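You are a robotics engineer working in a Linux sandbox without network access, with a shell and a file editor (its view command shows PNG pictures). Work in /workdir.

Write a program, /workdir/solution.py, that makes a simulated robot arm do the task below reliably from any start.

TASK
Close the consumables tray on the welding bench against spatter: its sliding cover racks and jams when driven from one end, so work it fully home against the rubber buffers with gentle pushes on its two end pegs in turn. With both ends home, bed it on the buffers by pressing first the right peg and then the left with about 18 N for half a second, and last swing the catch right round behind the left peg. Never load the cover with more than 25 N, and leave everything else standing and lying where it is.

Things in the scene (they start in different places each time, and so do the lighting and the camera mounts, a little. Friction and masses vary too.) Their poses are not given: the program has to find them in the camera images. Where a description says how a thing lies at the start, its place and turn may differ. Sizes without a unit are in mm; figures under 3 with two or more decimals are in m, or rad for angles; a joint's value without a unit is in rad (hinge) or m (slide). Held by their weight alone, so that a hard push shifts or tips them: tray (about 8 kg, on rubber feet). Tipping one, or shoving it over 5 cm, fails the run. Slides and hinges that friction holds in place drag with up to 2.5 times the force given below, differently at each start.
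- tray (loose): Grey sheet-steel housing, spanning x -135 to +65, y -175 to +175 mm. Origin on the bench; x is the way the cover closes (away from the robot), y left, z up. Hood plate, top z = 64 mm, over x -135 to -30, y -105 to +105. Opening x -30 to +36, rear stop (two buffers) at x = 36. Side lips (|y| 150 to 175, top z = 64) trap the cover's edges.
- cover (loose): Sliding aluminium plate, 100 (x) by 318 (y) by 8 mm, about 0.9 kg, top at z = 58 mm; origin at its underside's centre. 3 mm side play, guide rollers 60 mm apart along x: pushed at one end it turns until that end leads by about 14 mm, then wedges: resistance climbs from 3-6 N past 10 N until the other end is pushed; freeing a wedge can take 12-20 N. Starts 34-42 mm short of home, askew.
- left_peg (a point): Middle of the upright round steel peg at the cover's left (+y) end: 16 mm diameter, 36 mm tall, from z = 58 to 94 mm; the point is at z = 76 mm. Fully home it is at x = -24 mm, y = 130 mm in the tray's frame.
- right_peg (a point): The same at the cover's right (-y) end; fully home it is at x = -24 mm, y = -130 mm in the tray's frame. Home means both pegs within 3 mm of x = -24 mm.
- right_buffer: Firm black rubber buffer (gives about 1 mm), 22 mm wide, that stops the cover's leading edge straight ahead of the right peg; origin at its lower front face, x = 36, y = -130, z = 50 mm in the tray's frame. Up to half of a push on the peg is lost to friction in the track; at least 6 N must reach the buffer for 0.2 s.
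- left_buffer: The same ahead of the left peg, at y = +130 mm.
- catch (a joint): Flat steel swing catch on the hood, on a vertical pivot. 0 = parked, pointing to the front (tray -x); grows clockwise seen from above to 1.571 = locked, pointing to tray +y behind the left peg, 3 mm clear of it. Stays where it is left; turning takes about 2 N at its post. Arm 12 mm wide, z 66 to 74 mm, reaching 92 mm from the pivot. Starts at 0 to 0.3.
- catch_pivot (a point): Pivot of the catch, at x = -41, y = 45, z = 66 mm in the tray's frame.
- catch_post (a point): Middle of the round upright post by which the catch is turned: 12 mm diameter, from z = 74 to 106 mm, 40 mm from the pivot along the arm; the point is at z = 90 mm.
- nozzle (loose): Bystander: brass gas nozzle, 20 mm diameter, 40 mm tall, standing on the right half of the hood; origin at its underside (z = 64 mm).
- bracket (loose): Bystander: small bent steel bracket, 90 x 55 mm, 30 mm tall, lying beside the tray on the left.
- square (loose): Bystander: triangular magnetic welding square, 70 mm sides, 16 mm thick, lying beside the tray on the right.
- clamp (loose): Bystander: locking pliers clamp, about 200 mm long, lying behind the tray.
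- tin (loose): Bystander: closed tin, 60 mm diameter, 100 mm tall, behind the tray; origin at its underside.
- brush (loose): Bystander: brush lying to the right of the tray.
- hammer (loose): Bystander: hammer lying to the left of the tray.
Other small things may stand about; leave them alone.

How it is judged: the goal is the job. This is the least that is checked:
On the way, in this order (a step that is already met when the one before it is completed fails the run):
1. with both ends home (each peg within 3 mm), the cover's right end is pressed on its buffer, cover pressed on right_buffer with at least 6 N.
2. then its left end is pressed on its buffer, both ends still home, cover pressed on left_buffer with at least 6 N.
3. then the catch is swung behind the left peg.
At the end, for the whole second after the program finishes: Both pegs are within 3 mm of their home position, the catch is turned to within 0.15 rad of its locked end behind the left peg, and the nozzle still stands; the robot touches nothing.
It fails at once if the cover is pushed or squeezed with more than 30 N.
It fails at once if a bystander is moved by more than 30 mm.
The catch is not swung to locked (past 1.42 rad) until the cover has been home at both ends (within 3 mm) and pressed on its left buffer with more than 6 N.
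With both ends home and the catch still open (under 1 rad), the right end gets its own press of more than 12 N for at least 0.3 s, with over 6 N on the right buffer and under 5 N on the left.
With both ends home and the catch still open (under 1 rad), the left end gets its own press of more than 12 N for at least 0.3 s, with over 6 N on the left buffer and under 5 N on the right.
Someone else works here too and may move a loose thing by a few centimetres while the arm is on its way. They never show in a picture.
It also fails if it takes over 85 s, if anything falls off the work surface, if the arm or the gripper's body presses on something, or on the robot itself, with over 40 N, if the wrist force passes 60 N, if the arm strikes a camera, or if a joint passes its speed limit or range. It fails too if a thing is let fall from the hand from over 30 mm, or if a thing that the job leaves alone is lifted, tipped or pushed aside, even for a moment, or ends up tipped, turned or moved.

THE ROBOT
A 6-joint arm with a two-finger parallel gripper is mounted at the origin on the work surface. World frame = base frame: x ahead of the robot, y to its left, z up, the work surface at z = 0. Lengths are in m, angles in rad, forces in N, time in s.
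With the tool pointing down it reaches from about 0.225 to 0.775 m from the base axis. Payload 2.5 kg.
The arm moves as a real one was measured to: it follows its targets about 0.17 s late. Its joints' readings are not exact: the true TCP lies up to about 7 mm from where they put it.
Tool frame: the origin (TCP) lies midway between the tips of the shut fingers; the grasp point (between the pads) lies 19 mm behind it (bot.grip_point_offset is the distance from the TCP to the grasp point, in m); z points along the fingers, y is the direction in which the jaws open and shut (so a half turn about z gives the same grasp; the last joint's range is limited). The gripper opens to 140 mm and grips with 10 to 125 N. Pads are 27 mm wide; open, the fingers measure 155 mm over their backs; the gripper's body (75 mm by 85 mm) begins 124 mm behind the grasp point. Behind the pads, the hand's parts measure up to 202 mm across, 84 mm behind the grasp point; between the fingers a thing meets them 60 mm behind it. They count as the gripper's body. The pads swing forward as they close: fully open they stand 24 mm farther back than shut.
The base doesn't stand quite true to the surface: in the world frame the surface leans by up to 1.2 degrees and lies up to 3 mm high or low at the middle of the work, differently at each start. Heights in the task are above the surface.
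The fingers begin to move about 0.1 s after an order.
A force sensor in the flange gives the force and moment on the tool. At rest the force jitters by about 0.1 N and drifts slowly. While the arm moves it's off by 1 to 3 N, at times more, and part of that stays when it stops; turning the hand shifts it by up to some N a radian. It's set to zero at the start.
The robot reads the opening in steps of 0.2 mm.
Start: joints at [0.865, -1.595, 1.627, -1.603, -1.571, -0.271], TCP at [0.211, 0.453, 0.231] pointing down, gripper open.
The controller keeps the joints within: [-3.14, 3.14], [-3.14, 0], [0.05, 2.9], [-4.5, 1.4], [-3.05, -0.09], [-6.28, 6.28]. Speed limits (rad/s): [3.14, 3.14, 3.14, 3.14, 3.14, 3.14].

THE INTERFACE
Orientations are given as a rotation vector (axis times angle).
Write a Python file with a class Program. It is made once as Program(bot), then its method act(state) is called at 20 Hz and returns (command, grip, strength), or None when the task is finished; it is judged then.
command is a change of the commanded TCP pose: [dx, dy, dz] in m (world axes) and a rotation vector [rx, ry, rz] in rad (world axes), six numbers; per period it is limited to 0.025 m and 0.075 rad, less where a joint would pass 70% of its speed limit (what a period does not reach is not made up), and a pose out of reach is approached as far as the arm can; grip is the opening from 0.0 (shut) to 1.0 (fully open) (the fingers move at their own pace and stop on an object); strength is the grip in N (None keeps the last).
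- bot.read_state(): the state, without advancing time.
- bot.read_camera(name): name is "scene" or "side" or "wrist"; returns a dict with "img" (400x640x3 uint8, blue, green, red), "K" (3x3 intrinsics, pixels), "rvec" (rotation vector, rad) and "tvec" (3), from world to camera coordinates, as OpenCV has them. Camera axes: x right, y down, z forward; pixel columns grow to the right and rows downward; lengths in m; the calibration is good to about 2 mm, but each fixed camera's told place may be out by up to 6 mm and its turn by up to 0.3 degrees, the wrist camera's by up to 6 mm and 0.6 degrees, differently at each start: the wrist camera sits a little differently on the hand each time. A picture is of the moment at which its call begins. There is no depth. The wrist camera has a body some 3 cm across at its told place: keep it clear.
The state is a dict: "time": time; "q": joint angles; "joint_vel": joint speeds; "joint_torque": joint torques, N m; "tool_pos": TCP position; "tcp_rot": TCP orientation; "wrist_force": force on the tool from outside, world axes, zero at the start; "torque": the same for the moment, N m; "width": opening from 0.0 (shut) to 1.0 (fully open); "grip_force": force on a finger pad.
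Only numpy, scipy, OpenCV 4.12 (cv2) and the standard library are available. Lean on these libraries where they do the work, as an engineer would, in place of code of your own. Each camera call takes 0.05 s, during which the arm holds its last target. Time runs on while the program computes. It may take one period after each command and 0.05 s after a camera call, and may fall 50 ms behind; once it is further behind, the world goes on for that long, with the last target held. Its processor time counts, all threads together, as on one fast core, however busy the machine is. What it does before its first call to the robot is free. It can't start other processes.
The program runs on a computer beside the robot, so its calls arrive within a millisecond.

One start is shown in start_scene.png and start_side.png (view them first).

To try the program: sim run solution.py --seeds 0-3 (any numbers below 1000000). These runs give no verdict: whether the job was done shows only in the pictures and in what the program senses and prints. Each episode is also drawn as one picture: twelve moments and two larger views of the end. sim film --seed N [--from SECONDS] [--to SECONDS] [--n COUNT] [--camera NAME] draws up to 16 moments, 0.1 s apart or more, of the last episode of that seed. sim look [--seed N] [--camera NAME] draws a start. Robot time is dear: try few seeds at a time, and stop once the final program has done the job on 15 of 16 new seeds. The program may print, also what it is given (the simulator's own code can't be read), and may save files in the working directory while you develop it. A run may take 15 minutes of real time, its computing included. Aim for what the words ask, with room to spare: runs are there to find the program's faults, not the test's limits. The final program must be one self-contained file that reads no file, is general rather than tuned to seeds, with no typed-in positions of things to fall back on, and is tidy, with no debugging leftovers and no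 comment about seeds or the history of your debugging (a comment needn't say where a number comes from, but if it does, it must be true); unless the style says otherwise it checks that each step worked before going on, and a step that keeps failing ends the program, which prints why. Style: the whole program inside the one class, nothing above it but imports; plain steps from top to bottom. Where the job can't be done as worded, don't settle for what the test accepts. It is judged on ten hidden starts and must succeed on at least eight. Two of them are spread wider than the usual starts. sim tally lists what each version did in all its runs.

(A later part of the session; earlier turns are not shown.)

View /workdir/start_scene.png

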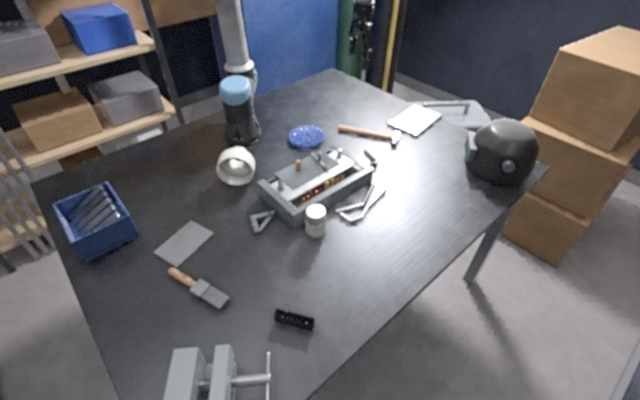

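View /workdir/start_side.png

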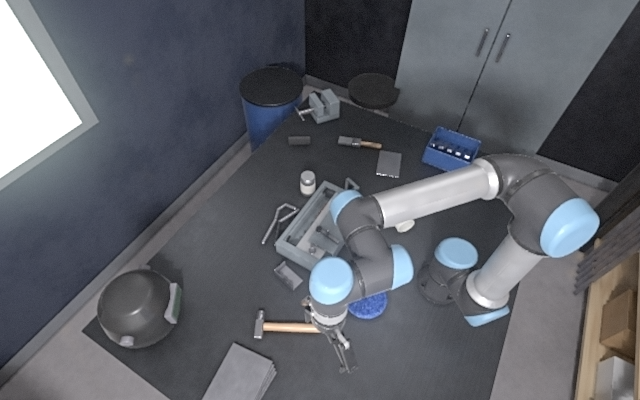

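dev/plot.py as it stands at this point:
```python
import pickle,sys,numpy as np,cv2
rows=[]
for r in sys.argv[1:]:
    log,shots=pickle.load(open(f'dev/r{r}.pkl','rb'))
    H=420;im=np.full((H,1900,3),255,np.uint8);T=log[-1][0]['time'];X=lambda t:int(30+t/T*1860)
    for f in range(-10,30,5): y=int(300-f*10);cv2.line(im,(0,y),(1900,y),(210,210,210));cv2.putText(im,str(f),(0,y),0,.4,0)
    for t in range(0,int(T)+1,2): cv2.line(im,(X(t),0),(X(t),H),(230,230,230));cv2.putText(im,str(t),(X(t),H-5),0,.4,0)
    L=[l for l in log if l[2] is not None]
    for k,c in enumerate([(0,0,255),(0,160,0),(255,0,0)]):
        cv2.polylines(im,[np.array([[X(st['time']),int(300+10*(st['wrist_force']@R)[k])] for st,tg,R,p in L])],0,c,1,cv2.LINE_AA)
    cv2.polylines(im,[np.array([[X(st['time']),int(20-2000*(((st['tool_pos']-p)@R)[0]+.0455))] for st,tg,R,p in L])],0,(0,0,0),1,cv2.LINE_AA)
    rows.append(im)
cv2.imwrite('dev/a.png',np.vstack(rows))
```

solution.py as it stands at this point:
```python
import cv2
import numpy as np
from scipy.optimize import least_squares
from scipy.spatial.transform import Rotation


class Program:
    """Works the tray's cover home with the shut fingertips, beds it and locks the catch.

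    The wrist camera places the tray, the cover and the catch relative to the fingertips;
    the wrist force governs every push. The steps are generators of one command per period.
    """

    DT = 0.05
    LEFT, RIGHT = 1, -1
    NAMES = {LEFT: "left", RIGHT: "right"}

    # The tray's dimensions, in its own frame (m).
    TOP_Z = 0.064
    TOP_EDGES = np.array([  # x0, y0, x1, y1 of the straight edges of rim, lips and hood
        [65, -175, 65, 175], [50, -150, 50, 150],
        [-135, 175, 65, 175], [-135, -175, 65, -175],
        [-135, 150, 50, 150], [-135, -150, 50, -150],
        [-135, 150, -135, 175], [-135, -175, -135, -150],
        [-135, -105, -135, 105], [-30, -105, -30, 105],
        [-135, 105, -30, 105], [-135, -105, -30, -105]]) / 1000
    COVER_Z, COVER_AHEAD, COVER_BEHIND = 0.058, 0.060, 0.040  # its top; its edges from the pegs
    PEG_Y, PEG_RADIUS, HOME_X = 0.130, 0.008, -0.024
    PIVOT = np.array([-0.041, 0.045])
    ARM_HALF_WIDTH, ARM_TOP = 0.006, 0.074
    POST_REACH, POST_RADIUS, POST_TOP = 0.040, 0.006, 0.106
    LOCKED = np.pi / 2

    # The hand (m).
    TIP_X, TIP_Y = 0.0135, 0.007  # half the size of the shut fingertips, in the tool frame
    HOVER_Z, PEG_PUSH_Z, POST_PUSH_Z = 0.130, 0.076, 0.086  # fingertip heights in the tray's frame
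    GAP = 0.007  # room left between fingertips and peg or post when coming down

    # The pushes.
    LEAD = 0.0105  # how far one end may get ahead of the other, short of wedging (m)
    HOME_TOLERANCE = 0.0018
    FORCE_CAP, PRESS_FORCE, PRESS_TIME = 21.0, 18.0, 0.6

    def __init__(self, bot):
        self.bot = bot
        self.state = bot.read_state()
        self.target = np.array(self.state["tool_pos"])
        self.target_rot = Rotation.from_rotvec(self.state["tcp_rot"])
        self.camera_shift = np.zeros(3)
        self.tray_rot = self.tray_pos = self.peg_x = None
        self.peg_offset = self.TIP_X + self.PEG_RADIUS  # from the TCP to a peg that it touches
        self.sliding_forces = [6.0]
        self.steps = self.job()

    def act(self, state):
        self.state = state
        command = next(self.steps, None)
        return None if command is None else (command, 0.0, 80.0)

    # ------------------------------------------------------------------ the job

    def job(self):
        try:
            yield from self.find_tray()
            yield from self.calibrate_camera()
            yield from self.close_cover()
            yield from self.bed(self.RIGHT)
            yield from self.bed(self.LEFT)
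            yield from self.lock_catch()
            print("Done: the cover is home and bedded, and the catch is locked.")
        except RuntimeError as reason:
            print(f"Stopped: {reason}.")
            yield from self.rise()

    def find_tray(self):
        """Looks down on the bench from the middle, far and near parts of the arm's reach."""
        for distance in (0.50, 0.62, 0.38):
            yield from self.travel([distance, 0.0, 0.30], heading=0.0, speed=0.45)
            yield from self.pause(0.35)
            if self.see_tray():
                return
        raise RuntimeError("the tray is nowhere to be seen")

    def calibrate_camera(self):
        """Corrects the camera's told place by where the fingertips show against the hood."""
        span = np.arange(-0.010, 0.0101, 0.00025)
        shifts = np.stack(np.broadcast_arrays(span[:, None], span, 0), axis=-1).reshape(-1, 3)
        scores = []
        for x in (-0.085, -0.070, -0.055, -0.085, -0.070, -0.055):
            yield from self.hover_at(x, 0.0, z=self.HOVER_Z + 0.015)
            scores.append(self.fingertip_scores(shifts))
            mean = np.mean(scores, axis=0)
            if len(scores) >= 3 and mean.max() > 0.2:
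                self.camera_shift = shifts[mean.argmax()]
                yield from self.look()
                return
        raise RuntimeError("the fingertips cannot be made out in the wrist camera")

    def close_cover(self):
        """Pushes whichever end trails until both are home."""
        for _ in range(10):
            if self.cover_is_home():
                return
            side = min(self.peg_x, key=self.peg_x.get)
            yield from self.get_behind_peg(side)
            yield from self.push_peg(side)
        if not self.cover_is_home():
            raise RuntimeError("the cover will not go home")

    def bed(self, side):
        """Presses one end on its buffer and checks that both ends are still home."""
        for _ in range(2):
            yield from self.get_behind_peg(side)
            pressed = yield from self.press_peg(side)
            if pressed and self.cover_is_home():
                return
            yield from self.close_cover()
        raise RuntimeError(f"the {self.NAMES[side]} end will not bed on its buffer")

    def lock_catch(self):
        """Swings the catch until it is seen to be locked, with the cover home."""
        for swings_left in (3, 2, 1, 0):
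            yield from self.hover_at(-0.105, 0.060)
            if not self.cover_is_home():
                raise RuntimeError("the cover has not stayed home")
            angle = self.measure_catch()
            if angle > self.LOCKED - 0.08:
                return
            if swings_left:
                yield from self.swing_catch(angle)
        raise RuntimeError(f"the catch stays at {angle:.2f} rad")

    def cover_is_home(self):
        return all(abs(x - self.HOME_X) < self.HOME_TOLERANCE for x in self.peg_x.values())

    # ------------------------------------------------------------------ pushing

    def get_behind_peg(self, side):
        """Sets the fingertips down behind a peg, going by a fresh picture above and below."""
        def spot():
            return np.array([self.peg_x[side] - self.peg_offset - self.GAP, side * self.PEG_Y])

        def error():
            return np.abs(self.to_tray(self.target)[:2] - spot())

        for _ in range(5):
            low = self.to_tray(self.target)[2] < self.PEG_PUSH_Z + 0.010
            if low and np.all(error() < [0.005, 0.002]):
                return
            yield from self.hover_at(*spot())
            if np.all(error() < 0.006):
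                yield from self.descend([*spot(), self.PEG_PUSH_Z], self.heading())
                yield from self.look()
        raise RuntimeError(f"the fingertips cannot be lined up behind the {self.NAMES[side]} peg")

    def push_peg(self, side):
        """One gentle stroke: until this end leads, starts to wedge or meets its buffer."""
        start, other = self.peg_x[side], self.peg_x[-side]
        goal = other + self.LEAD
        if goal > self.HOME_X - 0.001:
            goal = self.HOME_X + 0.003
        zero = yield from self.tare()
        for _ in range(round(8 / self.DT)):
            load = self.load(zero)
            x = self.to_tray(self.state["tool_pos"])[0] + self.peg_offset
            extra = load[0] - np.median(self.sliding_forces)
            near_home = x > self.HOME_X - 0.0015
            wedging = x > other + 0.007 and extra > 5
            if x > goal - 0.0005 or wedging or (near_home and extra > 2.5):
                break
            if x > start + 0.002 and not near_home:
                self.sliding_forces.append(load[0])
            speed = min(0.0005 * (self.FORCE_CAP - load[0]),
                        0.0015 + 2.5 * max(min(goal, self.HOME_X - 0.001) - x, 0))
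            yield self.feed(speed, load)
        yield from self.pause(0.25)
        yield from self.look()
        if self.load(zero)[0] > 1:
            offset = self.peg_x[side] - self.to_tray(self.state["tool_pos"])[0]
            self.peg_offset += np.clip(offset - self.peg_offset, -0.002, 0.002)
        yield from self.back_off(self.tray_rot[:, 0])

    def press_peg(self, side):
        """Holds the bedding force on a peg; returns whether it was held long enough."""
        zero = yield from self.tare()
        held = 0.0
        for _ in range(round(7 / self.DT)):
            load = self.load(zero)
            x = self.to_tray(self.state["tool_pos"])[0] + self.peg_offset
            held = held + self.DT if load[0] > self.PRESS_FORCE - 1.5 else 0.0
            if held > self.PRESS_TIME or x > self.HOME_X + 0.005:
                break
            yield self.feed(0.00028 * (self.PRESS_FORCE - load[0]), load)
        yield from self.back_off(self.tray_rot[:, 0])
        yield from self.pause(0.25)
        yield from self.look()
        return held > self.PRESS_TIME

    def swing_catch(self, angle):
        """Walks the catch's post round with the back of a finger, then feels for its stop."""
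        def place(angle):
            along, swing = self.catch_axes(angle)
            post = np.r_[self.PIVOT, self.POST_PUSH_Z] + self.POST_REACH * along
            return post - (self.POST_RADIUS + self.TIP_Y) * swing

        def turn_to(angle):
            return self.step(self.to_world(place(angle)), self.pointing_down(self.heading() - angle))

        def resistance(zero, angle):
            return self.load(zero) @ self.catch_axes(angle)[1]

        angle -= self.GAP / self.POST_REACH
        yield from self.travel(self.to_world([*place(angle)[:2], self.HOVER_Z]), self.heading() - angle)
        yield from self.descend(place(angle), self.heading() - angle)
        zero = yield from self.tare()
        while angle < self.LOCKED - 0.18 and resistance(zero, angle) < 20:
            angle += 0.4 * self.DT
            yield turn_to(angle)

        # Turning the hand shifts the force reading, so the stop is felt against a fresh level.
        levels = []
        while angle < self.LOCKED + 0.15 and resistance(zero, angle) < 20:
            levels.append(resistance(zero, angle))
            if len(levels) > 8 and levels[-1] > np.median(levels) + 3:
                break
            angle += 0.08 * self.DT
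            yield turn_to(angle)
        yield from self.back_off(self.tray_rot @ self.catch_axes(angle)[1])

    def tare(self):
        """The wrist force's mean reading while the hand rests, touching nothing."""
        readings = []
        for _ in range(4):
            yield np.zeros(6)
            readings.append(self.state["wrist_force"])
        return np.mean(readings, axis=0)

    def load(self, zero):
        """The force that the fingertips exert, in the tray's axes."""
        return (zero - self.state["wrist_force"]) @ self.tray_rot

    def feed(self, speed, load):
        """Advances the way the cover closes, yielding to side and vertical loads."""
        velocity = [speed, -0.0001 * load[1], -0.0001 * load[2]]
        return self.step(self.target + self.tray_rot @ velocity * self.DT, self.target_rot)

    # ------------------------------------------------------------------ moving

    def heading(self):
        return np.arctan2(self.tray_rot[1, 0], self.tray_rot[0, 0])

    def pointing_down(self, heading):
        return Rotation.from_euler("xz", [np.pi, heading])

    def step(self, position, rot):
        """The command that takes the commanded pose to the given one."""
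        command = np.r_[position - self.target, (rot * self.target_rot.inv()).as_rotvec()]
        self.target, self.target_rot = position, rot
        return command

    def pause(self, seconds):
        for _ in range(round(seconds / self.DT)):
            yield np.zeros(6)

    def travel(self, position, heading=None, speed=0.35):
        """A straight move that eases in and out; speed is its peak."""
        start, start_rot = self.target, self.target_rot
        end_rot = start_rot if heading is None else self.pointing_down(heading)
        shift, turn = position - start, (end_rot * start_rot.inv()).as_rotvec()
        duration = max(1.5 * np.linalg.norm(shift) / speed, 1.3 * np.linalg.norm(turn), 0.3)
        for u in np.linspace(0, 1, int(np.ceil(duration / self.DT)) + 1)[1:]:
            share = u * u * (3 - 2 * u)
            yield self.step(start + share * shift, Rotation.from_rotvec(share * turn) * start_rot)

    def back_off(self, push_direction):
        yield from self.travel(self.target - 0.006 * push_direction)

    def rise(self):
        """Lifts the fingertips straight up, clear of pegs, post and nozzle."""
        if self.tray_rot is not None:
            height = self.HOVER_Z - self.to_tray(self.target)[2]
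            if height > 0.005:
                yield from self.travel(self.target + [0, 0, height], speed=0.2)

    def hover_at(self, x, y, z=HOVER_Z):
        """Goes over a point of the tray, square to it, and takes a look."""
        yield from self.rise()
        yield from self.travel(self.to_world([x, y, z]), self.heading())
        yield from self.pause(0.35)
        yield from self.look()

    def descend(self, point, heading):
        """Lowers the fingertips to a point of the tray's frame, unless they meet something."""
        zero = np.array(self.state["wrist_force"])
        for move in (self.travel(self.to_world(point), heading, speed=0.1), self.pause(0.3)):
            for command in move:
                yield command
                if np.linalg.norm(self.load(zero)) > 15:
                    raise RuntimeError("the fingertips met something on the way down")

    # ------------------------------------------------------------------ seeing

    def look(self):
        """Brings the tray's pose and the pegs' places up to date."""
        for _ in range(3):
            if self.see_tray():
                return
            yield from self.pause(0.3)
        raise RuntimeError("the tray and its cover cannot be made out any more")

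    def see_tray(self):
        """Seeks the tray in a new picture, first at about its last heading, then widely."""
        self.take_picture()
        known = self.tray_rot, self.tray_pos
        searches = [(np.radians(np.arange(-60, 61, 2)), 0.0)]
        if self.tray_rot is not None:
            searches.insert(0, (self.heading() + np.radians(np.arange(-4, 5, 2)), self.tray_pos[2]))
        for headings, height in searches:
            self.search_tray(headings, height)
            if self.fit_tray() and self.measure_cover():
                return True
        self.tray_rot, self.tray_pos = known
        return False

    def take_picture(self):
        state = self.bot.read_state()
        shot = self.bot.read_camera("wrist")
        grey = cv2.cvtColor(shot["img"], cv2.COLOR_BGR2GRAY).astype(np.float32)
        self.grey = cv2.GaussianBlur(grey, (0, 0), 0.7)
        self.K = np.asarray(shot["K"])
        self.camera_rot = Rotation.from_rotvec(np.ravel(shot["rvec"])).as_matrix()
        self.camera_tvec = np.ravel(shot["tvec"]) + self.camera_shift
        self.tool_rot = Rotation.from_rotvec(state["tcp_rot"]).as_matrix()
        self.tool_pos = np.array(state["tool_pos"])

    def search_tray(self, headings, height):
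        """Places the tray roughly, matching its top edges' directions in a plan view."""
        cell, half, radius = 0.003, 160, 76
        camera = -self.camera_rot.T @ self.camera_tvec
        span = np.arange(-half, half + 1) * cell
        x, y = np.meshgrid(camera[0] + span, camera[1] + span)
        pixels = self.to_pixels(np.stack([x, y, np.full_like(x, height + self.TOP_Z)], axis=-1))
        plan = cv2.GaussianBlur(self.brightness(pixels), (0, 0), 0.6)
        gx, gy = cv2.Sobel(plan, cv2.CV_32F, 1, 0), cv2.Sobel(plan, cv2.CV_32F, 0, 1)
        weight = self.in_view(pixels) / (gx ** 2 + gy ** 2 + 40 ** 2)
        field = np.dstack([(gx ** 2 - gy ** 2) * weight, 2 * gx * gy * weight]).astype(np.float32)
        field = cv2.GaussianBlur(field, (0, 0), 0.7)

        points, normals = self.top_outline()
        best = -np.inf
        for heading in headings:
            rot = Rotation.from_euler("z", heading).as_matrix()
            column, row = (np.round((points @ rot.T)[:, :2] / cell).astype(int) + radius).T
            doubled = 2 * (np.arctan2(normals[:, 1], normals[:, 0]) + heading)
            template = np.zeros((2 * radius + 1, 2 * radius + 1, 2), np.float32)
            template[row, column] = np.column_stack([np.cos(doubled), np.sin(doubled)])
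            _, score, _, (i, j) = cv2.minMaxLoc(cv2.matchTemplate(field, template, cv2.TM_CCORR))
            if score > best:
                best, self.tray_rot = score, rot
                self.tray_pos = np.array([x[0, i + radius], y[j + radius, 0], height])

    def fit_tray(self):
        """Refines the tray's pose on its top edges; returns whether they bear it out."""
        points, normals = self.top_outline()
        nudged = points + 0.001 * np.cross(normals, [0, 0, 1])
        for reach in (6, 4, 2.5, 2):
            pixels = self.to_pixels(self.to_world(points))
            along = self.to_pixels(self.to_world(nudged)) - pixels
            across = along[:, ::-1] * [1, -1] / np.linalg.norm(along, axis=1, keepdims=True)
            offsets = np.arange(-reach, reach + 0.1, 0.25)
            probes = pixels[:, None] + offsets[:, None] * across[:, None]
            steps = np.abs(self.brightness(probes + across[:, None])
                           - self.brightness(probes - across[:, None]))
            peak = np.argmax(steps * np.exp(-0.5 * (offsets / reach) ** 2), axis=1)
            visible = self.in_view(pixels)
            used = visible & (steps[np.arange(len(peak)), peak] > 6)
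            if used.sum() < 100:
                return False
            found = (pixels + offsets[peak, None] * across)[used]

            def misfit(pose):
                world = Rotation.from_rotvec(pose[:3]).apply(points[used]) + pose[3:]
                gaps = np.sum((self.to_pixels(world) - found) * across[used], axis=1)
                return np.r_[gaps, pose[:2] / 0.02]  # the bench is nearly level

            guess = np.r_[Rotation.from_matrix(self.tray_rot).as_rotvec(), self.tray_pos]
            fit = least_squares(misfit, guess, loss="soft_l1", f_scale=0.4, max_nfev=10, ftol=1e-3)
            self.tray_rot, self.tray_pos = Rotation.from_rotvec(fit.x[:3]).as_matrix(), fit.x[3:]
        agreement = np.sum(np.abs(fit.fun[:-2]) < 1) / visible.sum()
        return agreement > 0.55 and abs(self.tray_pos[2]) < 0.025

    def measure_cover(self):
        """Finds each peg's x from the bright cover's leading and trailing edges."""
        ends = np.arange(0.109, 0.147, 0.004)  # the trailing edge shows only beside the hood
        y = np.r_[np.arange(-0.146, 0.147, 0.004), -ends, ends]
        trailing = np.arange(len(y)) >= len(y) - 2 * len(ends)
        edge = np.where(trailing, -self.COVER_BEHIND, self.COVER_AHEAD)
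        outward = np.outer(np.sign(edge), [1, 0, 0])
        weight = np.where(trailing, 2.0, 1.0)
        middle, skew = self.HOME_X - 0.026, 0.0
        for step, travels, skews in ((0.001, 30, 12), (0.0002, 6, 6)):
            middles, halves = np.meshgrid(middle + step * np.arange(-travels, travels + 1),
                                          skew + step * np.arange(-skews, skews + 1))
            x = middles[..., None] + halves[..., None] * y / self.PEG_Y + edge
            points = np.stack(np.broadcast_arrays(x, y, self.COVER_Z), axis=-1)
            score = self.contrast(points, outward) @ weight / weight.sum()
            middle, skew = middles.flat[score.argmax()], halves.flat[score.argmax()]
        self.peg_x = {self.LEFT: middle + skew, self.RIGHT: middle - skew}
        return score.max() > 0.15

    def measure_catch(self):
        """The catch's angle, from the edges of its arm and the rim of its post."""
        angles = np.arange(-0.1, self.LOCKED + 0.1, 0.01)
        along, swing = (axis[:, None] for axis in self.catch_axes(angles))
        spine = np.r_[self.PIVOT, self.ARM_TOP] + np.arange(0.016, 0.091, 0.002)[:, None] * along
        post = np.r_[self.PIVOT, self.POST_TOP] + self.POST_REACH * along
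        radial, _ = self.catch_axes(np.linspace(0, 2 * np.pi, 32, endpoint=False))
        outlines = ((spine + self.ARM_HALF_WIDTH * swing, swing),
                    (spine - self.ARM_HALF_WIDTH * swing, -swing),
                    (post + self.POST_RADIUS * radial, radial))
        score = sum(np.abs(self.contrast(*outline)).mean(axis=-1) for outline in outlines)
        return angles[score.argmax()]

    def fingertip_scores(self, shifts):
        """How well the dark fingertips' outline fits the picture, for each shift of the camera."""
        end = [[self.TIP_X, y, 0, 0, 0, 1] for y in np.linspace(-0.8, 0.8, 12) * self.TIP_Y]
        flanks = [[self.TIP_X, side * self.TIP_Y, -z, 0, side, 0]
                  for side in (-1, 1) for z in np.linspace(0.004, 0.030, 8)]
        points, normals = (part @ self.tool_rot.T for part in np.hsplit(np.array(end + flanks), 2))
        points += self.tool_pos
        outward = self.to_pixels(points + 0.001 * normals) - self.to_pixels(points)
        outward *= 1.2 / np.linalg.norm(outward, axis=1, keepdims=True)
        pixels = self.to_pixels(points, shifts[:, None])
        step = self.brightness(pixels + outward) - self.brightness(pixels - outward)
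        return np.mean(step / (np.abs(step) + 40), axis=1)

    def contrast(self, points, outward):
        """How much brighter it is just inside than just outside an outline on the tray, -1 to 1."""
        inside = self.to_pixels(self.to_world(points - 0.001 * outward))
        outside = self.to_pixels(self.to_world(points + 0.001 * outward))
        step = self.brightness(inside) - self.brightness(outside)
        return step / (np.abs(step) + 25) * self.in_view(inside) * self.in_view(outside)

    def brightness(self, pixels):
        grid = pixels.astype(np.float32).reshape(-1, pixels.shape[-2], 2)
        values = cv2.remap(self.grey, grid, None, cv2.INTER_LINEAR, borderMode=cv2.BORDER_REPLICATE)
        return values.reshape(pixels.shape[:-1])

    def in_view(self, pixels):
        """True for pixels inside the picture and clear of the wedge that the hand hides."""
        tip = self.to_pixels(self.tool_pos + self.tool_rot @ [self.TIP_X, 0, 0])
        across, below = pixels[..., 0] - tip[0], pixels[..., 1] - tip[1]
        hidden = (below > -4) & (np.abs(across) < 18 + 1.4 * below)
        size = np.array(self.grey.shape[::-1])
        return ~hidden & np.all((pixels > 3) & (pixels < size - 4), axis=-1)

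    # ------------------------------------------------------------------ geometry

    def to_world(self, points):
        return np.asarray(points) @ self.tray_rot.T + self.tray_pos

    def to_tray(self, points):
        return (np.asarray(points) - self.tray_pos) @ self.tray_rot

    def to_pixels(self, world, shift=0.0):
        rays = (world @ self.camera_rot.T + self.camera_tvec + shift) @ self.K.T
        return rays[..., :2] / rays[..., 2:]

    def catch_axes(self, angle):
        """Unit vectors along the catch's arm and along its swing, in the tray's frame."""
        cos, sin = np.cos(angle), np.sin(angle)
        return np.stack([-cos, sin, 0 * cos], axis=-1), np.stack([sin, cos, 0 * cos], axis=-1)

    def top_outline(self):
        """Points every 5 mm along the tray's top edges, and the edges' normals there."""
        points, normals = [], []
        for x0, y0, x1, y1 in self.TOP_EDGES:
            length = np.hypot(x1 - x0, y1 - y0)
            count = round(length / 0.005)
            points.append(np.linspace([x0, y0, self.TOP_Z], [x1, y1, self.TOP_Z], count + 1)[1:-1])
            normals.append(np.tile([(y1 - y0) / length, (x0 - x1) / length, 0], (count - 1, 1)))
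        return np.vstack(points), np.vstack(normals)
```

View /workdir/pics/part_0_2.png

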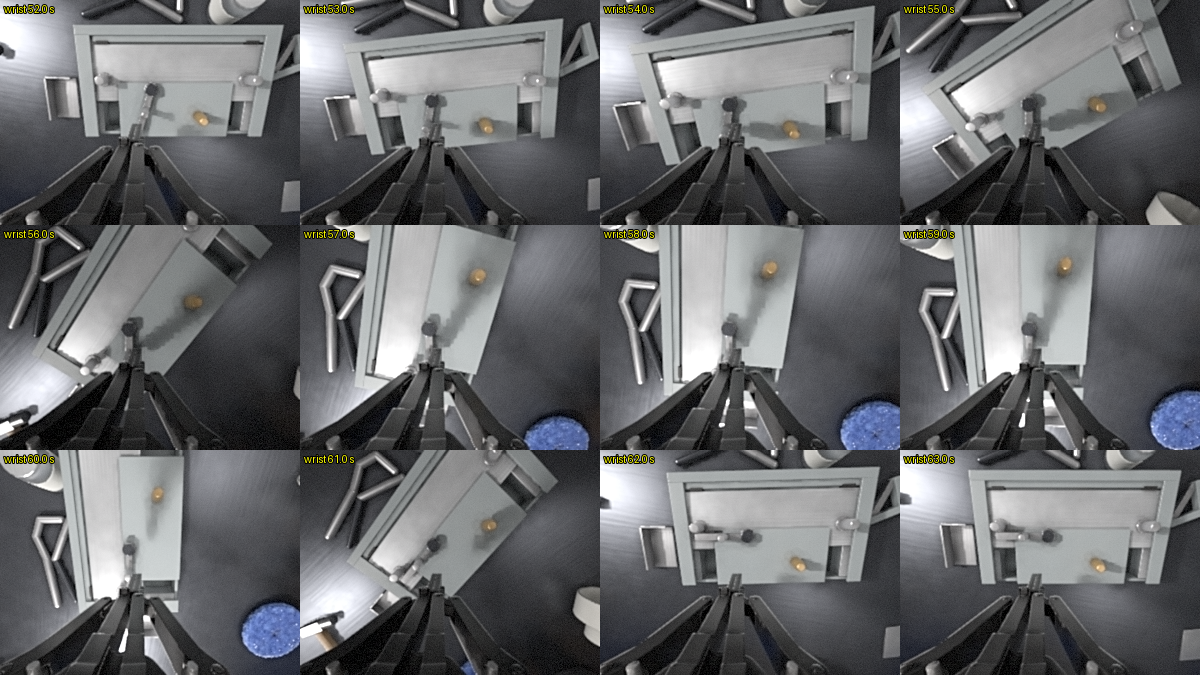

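```bash
cd /workdir; python3 - <<'E'
s=open('solution.py').read()
s=s.replace("21.0, 18.0, 0.6","21.0, 18.0, 0.5")
s=s.replace("load[0] > self.PRESS_FORCE - 1.5 else","load[0] > self.PRESS_FORCE - 1 else")
s=s.replace("yield self.feed(0.00028 * (self.PRESS_FORCE - load[0]), load)","yield self.feed(0.0003 + 0.00026 * (self.PRESS_FORCE - load[0]), load)")
open('solution.py','w').write(s)
E
cat solution.py dev/dbg.py > dev/t.py; sim run dev/t.py --seeds 3-6; python3 dev/plot.py 2 3 4 5
```

View /workdir/dev/a.png

```text
seed 3: ran (60.43 s, 0.43 s of it while the program computed)
  peaks (forces smoothed over 0.04 s; joint_speed as a share of its limit): {'wrist_N': 18.18, 'joint_speed': 0.37}
  printed:
    catch 0.06 L -0.6 R -0.2
    catch 1.56 L -0.6 R -0.2
    Done: the cover is home and bedded, and the catch is locked.
    saved 3 shift [-0.00025  0.00225  0.     ] drag 2.3 off 23.6
    [2.2] tray [ 613.7 -112.8    6.3] [ 0.4 -0.8  2.6] L -40.4 R -43.2 tcp [-104.2  120.3  294.3] off 21.5
    [59.0] tray [ 616.  -114.1    5.6] [ 0.1 -1.4  2.6] L -0.6 R -0.2 tcp [-105.1   60.3  129.8] off 23.6
seed 4: ran (58.63 s, 0.38 s of it while the program computed)
  peaks (forces smoothed over 0.04 s; joint_speed as a share of its limit): {'wrist_N': 18.18, 'joint_speed': 0.37}
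  printed:
    catch 0.08 L -0.4 R -0.4
    catch 1.56 L -0.4 R -0.4
    Done: the cover is home and bedded, and the catch is locked.
    saved 5 shift [ 8.67361738e-18 -5.00000000e-04  0.00000000e+00] drag 3.1 off 21.0
    [2.2] tray [624.  -64.2   2.9] [ -0.6   1.2 -11.5] L -36.6 R -38.6 tcp [-140.5   35.1  294.7] off 21.5
    [57.2] tray [624.4 -64.    3.1] [ -0.4   0.3 -11.4] L -0.4 R -0.4 tcp [-104.8   59.9  130.1] off 21.0
seed 5: ran (54.1 s, 0.4 s of it while the program computed)
  peaks (forces smoothed over 0.04 s; joint_speed as a share of its limit): {'wrist_N': 18.13, 'joint_speed': 0.37}
  printed:
    catch 0.24 L -0.4 R -0.4
    catch 1.57 L -0.2 R -0.2
    Done: the cover is home and bedded, and the catch is locked.
    saved 2 shift [ 0.00175 -0.003    0.     ] drag 2.5 off 22.8
    [2.2] tray [559.9 -52.5   2.2] [ 0.3  0.2 -1.5] L -36.8 R -34.8 tcp [-62.2  52.5 297.3] off 21.5
    [52.7] tray [556.6 -50.4   3.2] [ 0.6 -0.6 -1.5] L -0.2 R -0.2 tcp [-104.9   59.9  130.2] off 22.8
seed 6: ran (58.93 s, 0.42 s of it while the program computed)
  peaks (forces smoothed over 0.04 s; joint_speed as a share of its limit): {'wrist_N': 18.24, 'joint_speed': 0.37}
  printed:
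    catch 0.13 L -0.2 R 0.2
    catch 1.57 L -0.2 R 0.6
    Done: the cover is home and bedded, and the catch is locked.
    saved 4 shift [0.00075 0.0035  0.     ] drag 2.6 off 23.6
    [2.2] tray [584.1 -48.3  12.4] [ 0.2  0.4 -3.2] L -33.2 R -34.4 tcp [-88.9  44.8 286.7] off 21.5
    [57.5] tray [587.9 -47.6  11. ] [ 0.   0.3 -3.3] L -0.2 R 0.6 tcp [-105.5   60.2  129.6] off 23.6
seed 3 drawn, picture: /workdir/pics/film_8_3.png
seed 4 drawn, picture: /workdir/pics/film_8_4.png
seed 5 drawn, picture: /workdir/pics/film_8_5.png
seed 6 drawn, picture: /workdir/pics/film_8_6.png
4 run
```

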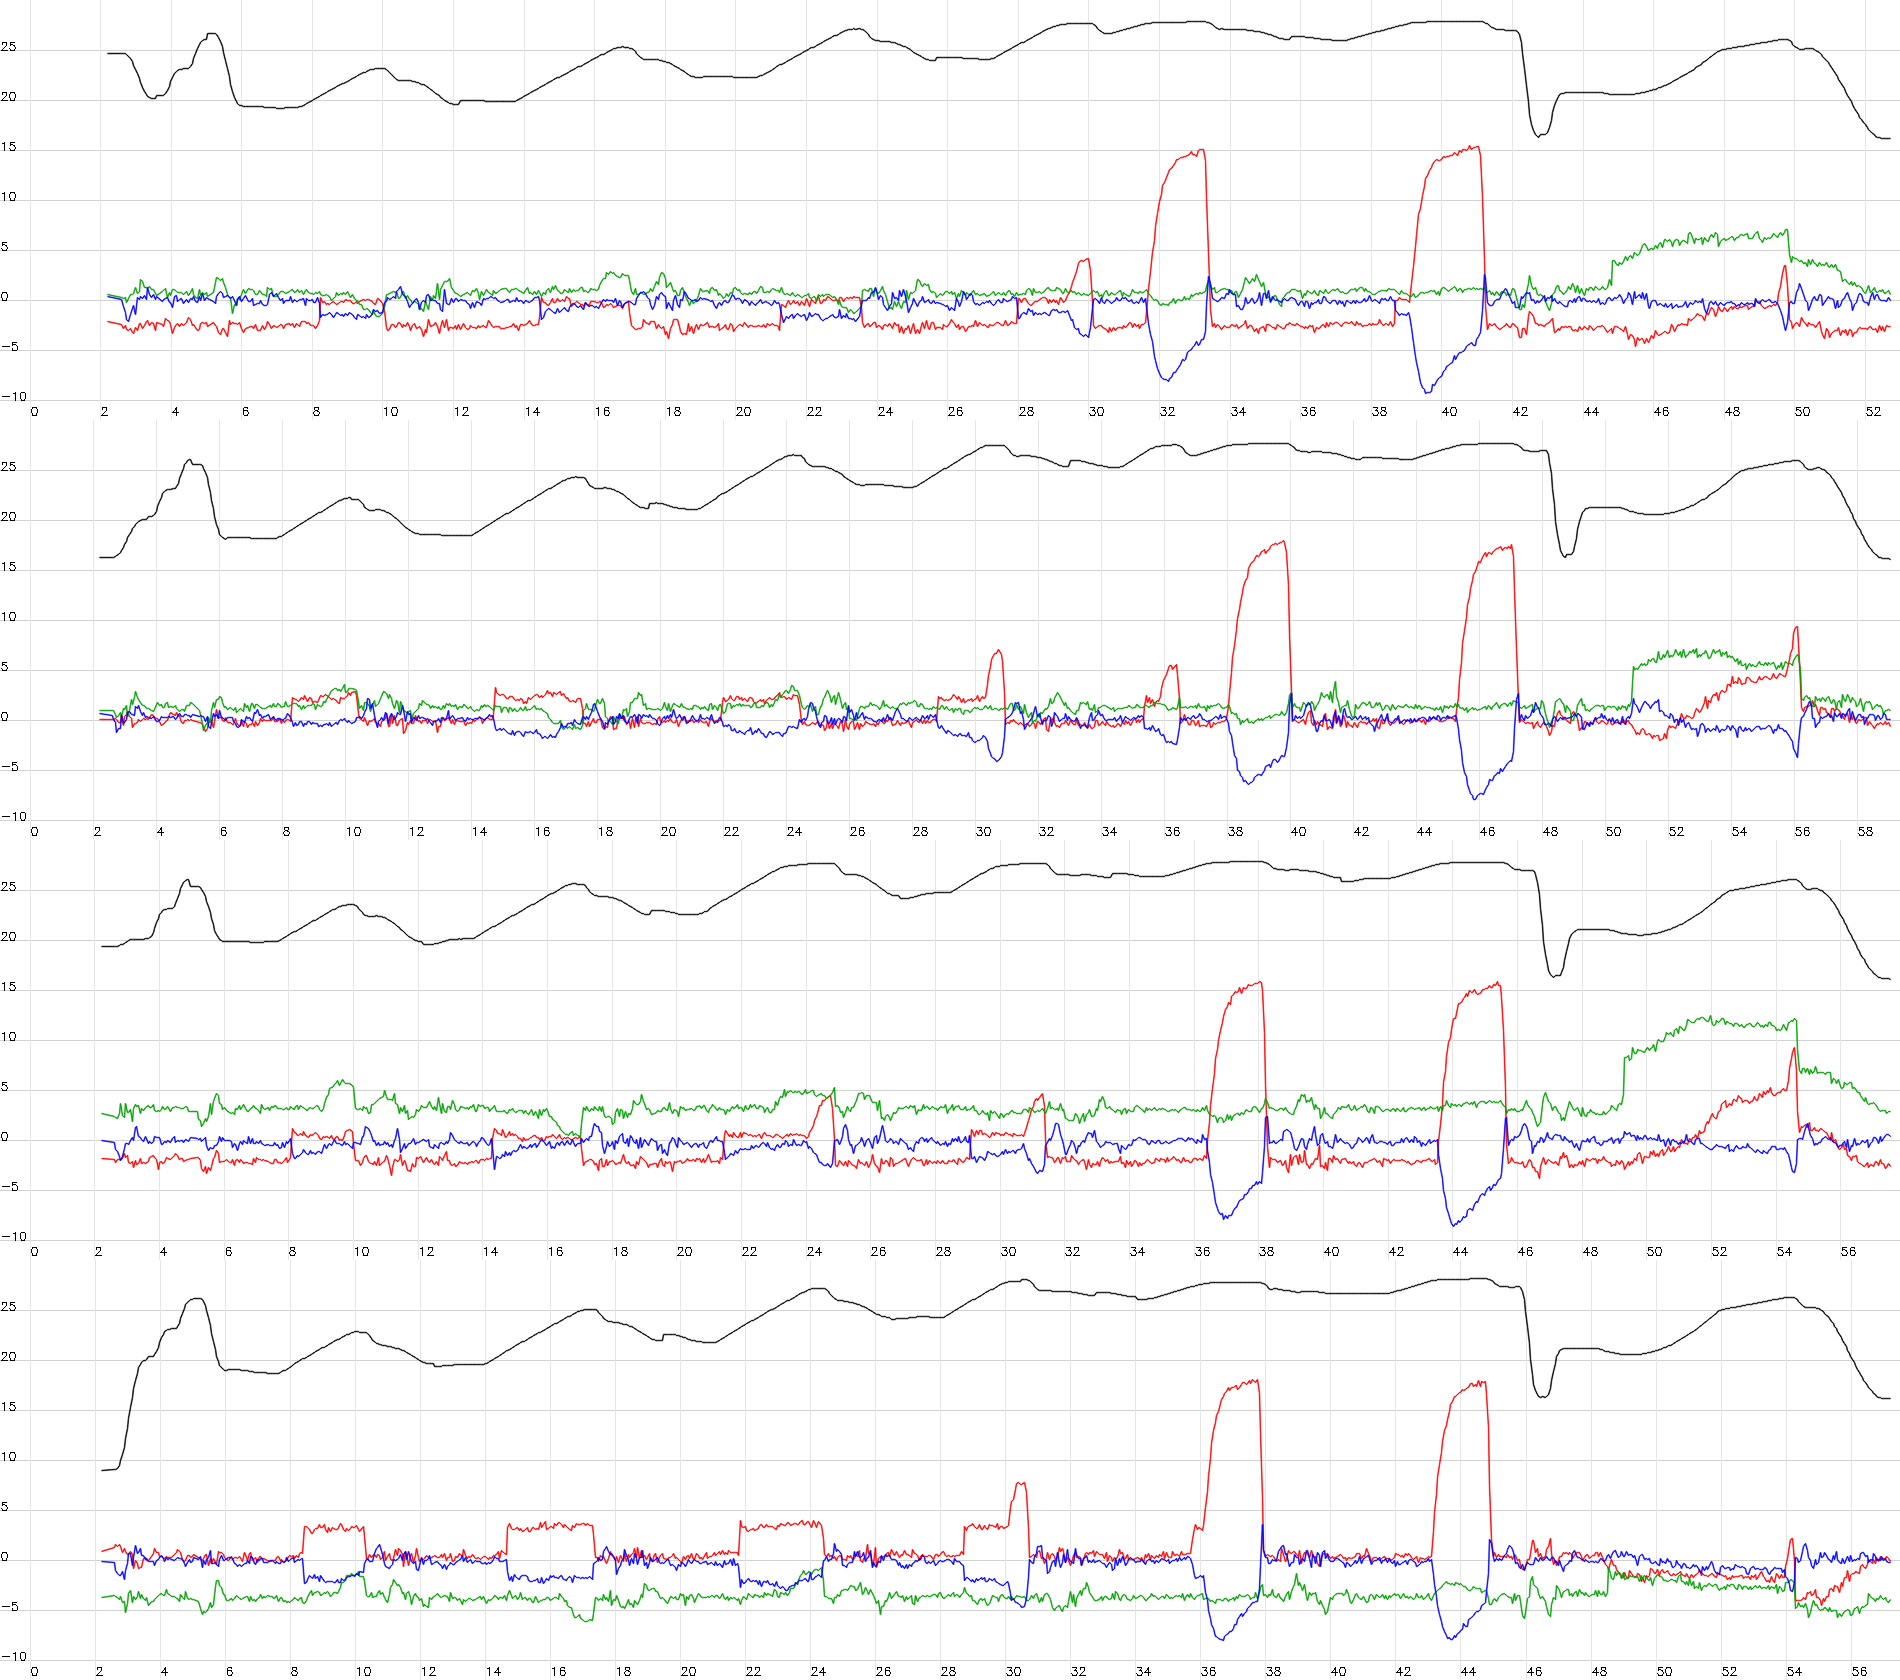

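```bash
cd /workdir; python3 - <<'E'
s=open('solution.py').read()
old=s[s.index('    def close_cover'):s.index('    def bed(')]
s=s.replace(old,'''    def close_cover(self):
        """Pushes whichever end trails until both are felt on their buffers and seen to be home."""
        for pushes_left in range(10, -1, -1):
            if all(self.seated.values()) and self.cover_is_home():
                return
            if pushes_left:
                side = min(self.peg_x, key=lambda end: (self.seated[end], self.peg_x[end]))
                yield from self.get_behind_peg(side)
                self.seated[side] = yield from self.push_peg(side)
        raise RuntimeError("the cover will not go home")

''')
s=s.replace("        self.sliding_forces = [6.0]\n","        self.sliding_forces = [6.0]\n        self.seated = {self.LEFT: False, self.RIGHT: False}\n")
s=s.replace('''"""One gentle stroke: until this end leads, starts to wedge or meets its buffer."""''','''"""Pushes until this end leads, starts to wedge or meets its buffer; True for the last."""''')
s=s.replace('''            if x > goal - 0.0005 or wedging or (near_home and extra > 2.5):''','''            on_buffer = near_home and extra > 2.5
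            if x > goal - 0.0005 or wedging or on_buffer:''')
s=s.replace('''        yield from self.back_off(self.tray_rot[:, 0])

    def press_peg''','''        yield from self.back_off(self.tray_rot[:, 0])
        return on_buffer

    def press_peg''')
open('solution.py','w').write(s)
E
cat > dev/margins.py <<'E'
import pickle,sys,numpy as np,cv2
from scipy.spatial.transform import Rotation
src=open('solution.py').read().replace("        return agreement >","        self.ag=agreement;self.nu=used.sum()\n        return agreement >").replace("        return score.max() > 0.15","        self.cs=score.max()\n        return score.max() > 0.15").replace("        return angles[score.argmax()]","        self.km=(score.max(),score[np.abs(angles-angles[score.argmax()])>.2].max())\n        return angles[score.argmax()]")
exec(src)
class Bot:
    def read_state(s): return s.c['st']
    def read_camera(s,n): return s.c
rng=np.random.default_rng(0)
for r in sys.argv[1:]:
    log,shots=pickle.load(open(f'dev/r{r}.pkl','rb'));b=Bot();b.c=shots[0];p=Program(b)
    out=[];ks=[];fs=[]
    span=np.arange(-0.010,0.0101,0.00025);sh=np.stack(np.broadcast_arrays(span[:,None],span,0),-1).reshape(-1,3)
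    for i,c in enumerate(shots):
        b.c=c;f=c['fit'];p.camera_shift=f['camera_shift']
        p.tray_rot=Rotation.from_euler('z',rng.uniform(-.25,.25)).as_matrix()@f['tray_rot'];p.tray_pos=f['tray_pos']+np.r_[rng.uniform(-.04,.04,2),0]
        ok=p.see_tray()
        tip=p.to_tray(p.tool_pos)-(p.tool_pos-f['tray_pos'])@f['tray_rot']
        out.append([ok,p.ag,p.nu,p.cs,np.abs(tip).max()*1000,max(abs(p.peg_x[s]-f['peg_x'][s]) for s in (1,-1))*1000])
        if 'catch' in c: p.measure_catch();ks.append(np.round(p.km,2))
        if i in (1,2,3): s=p.fingertip_scores(sh);fs.append((*(sh[s.argmax()][:2]*1000).round(2).tolist(),round(float(s.max()),2)))
    o=np.array(out);print(r,'min',o.min(0)[:4].round(2),'max dev',o.max(0)[4:].round(1),ks,fs)
E
python3 dev/margins.py 1 2 3 4 5; python3 - <<'E'
import cv2,numpy as np
ims=[cv2.imread(f'/workdir/pics/film_8_{s}.png') for s in (3,4,5,6)]
cv2.imwrite('/workdir/dev/a.png',np.vstack([np.hstack([cv2.resize(i[:225,:600],None,fx=2,fy=2),i[675:1125,:600]]) for i in ims]))
E
```

View /workdir/dev/a.png

```text
1 min [  1.     0.58 225.     0.47] max dev [6.8 6. ] [array([1.15, 0.67], dtype=float32), array([1.34, 0.74], dtype=float32)] [(0.75, 5.25, 0.55), (1.0, 5.25, 0.48), (1.0, 5.25, 0.46)]
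2 min [  1.     0.85 211.     0.52] max dev [1.1 0.4] [array([1.14, 0.77], dtype=float32), array([1.52, 0.87], dtype=float32)] [(1.75, -3.5, 0.48), (1.75, -3.0, 0.41), (2.0, -2.75, 0.36)]
3 min [  1.     0.87 223.     0.47] max dev [0.2 0.8] [array([1.21, 0.42], dtype=float32), array([1.21, 0.62], dtype=float32)] [(-0.5, 2.0, 0.55), (-0.5, 3.0, 0.36), (-0.25, 2.0, 0.45)]
4 min [  1.     0.56 222.     0.46] max dev [27.5  6. ] [array([1.12, 0.8 ], dtype=float32), array([1.66, 0.74], dtype=float32)] [(0.75, 3.25, 0.57), (1.0, 3.25, 0.53), (0.75, 3.5, 0.5)]
5 min [  1.     0.58 226.     0.55] max dev [6.6 6.4] [array([1.14, 0.38], dtype=float32), array([1.21, 0.63], dtype=float32)] [(0.25, -1.0, 0.57), (0.25, -0.25, 0.42), (0.0, -0.5, 0.37)]
```

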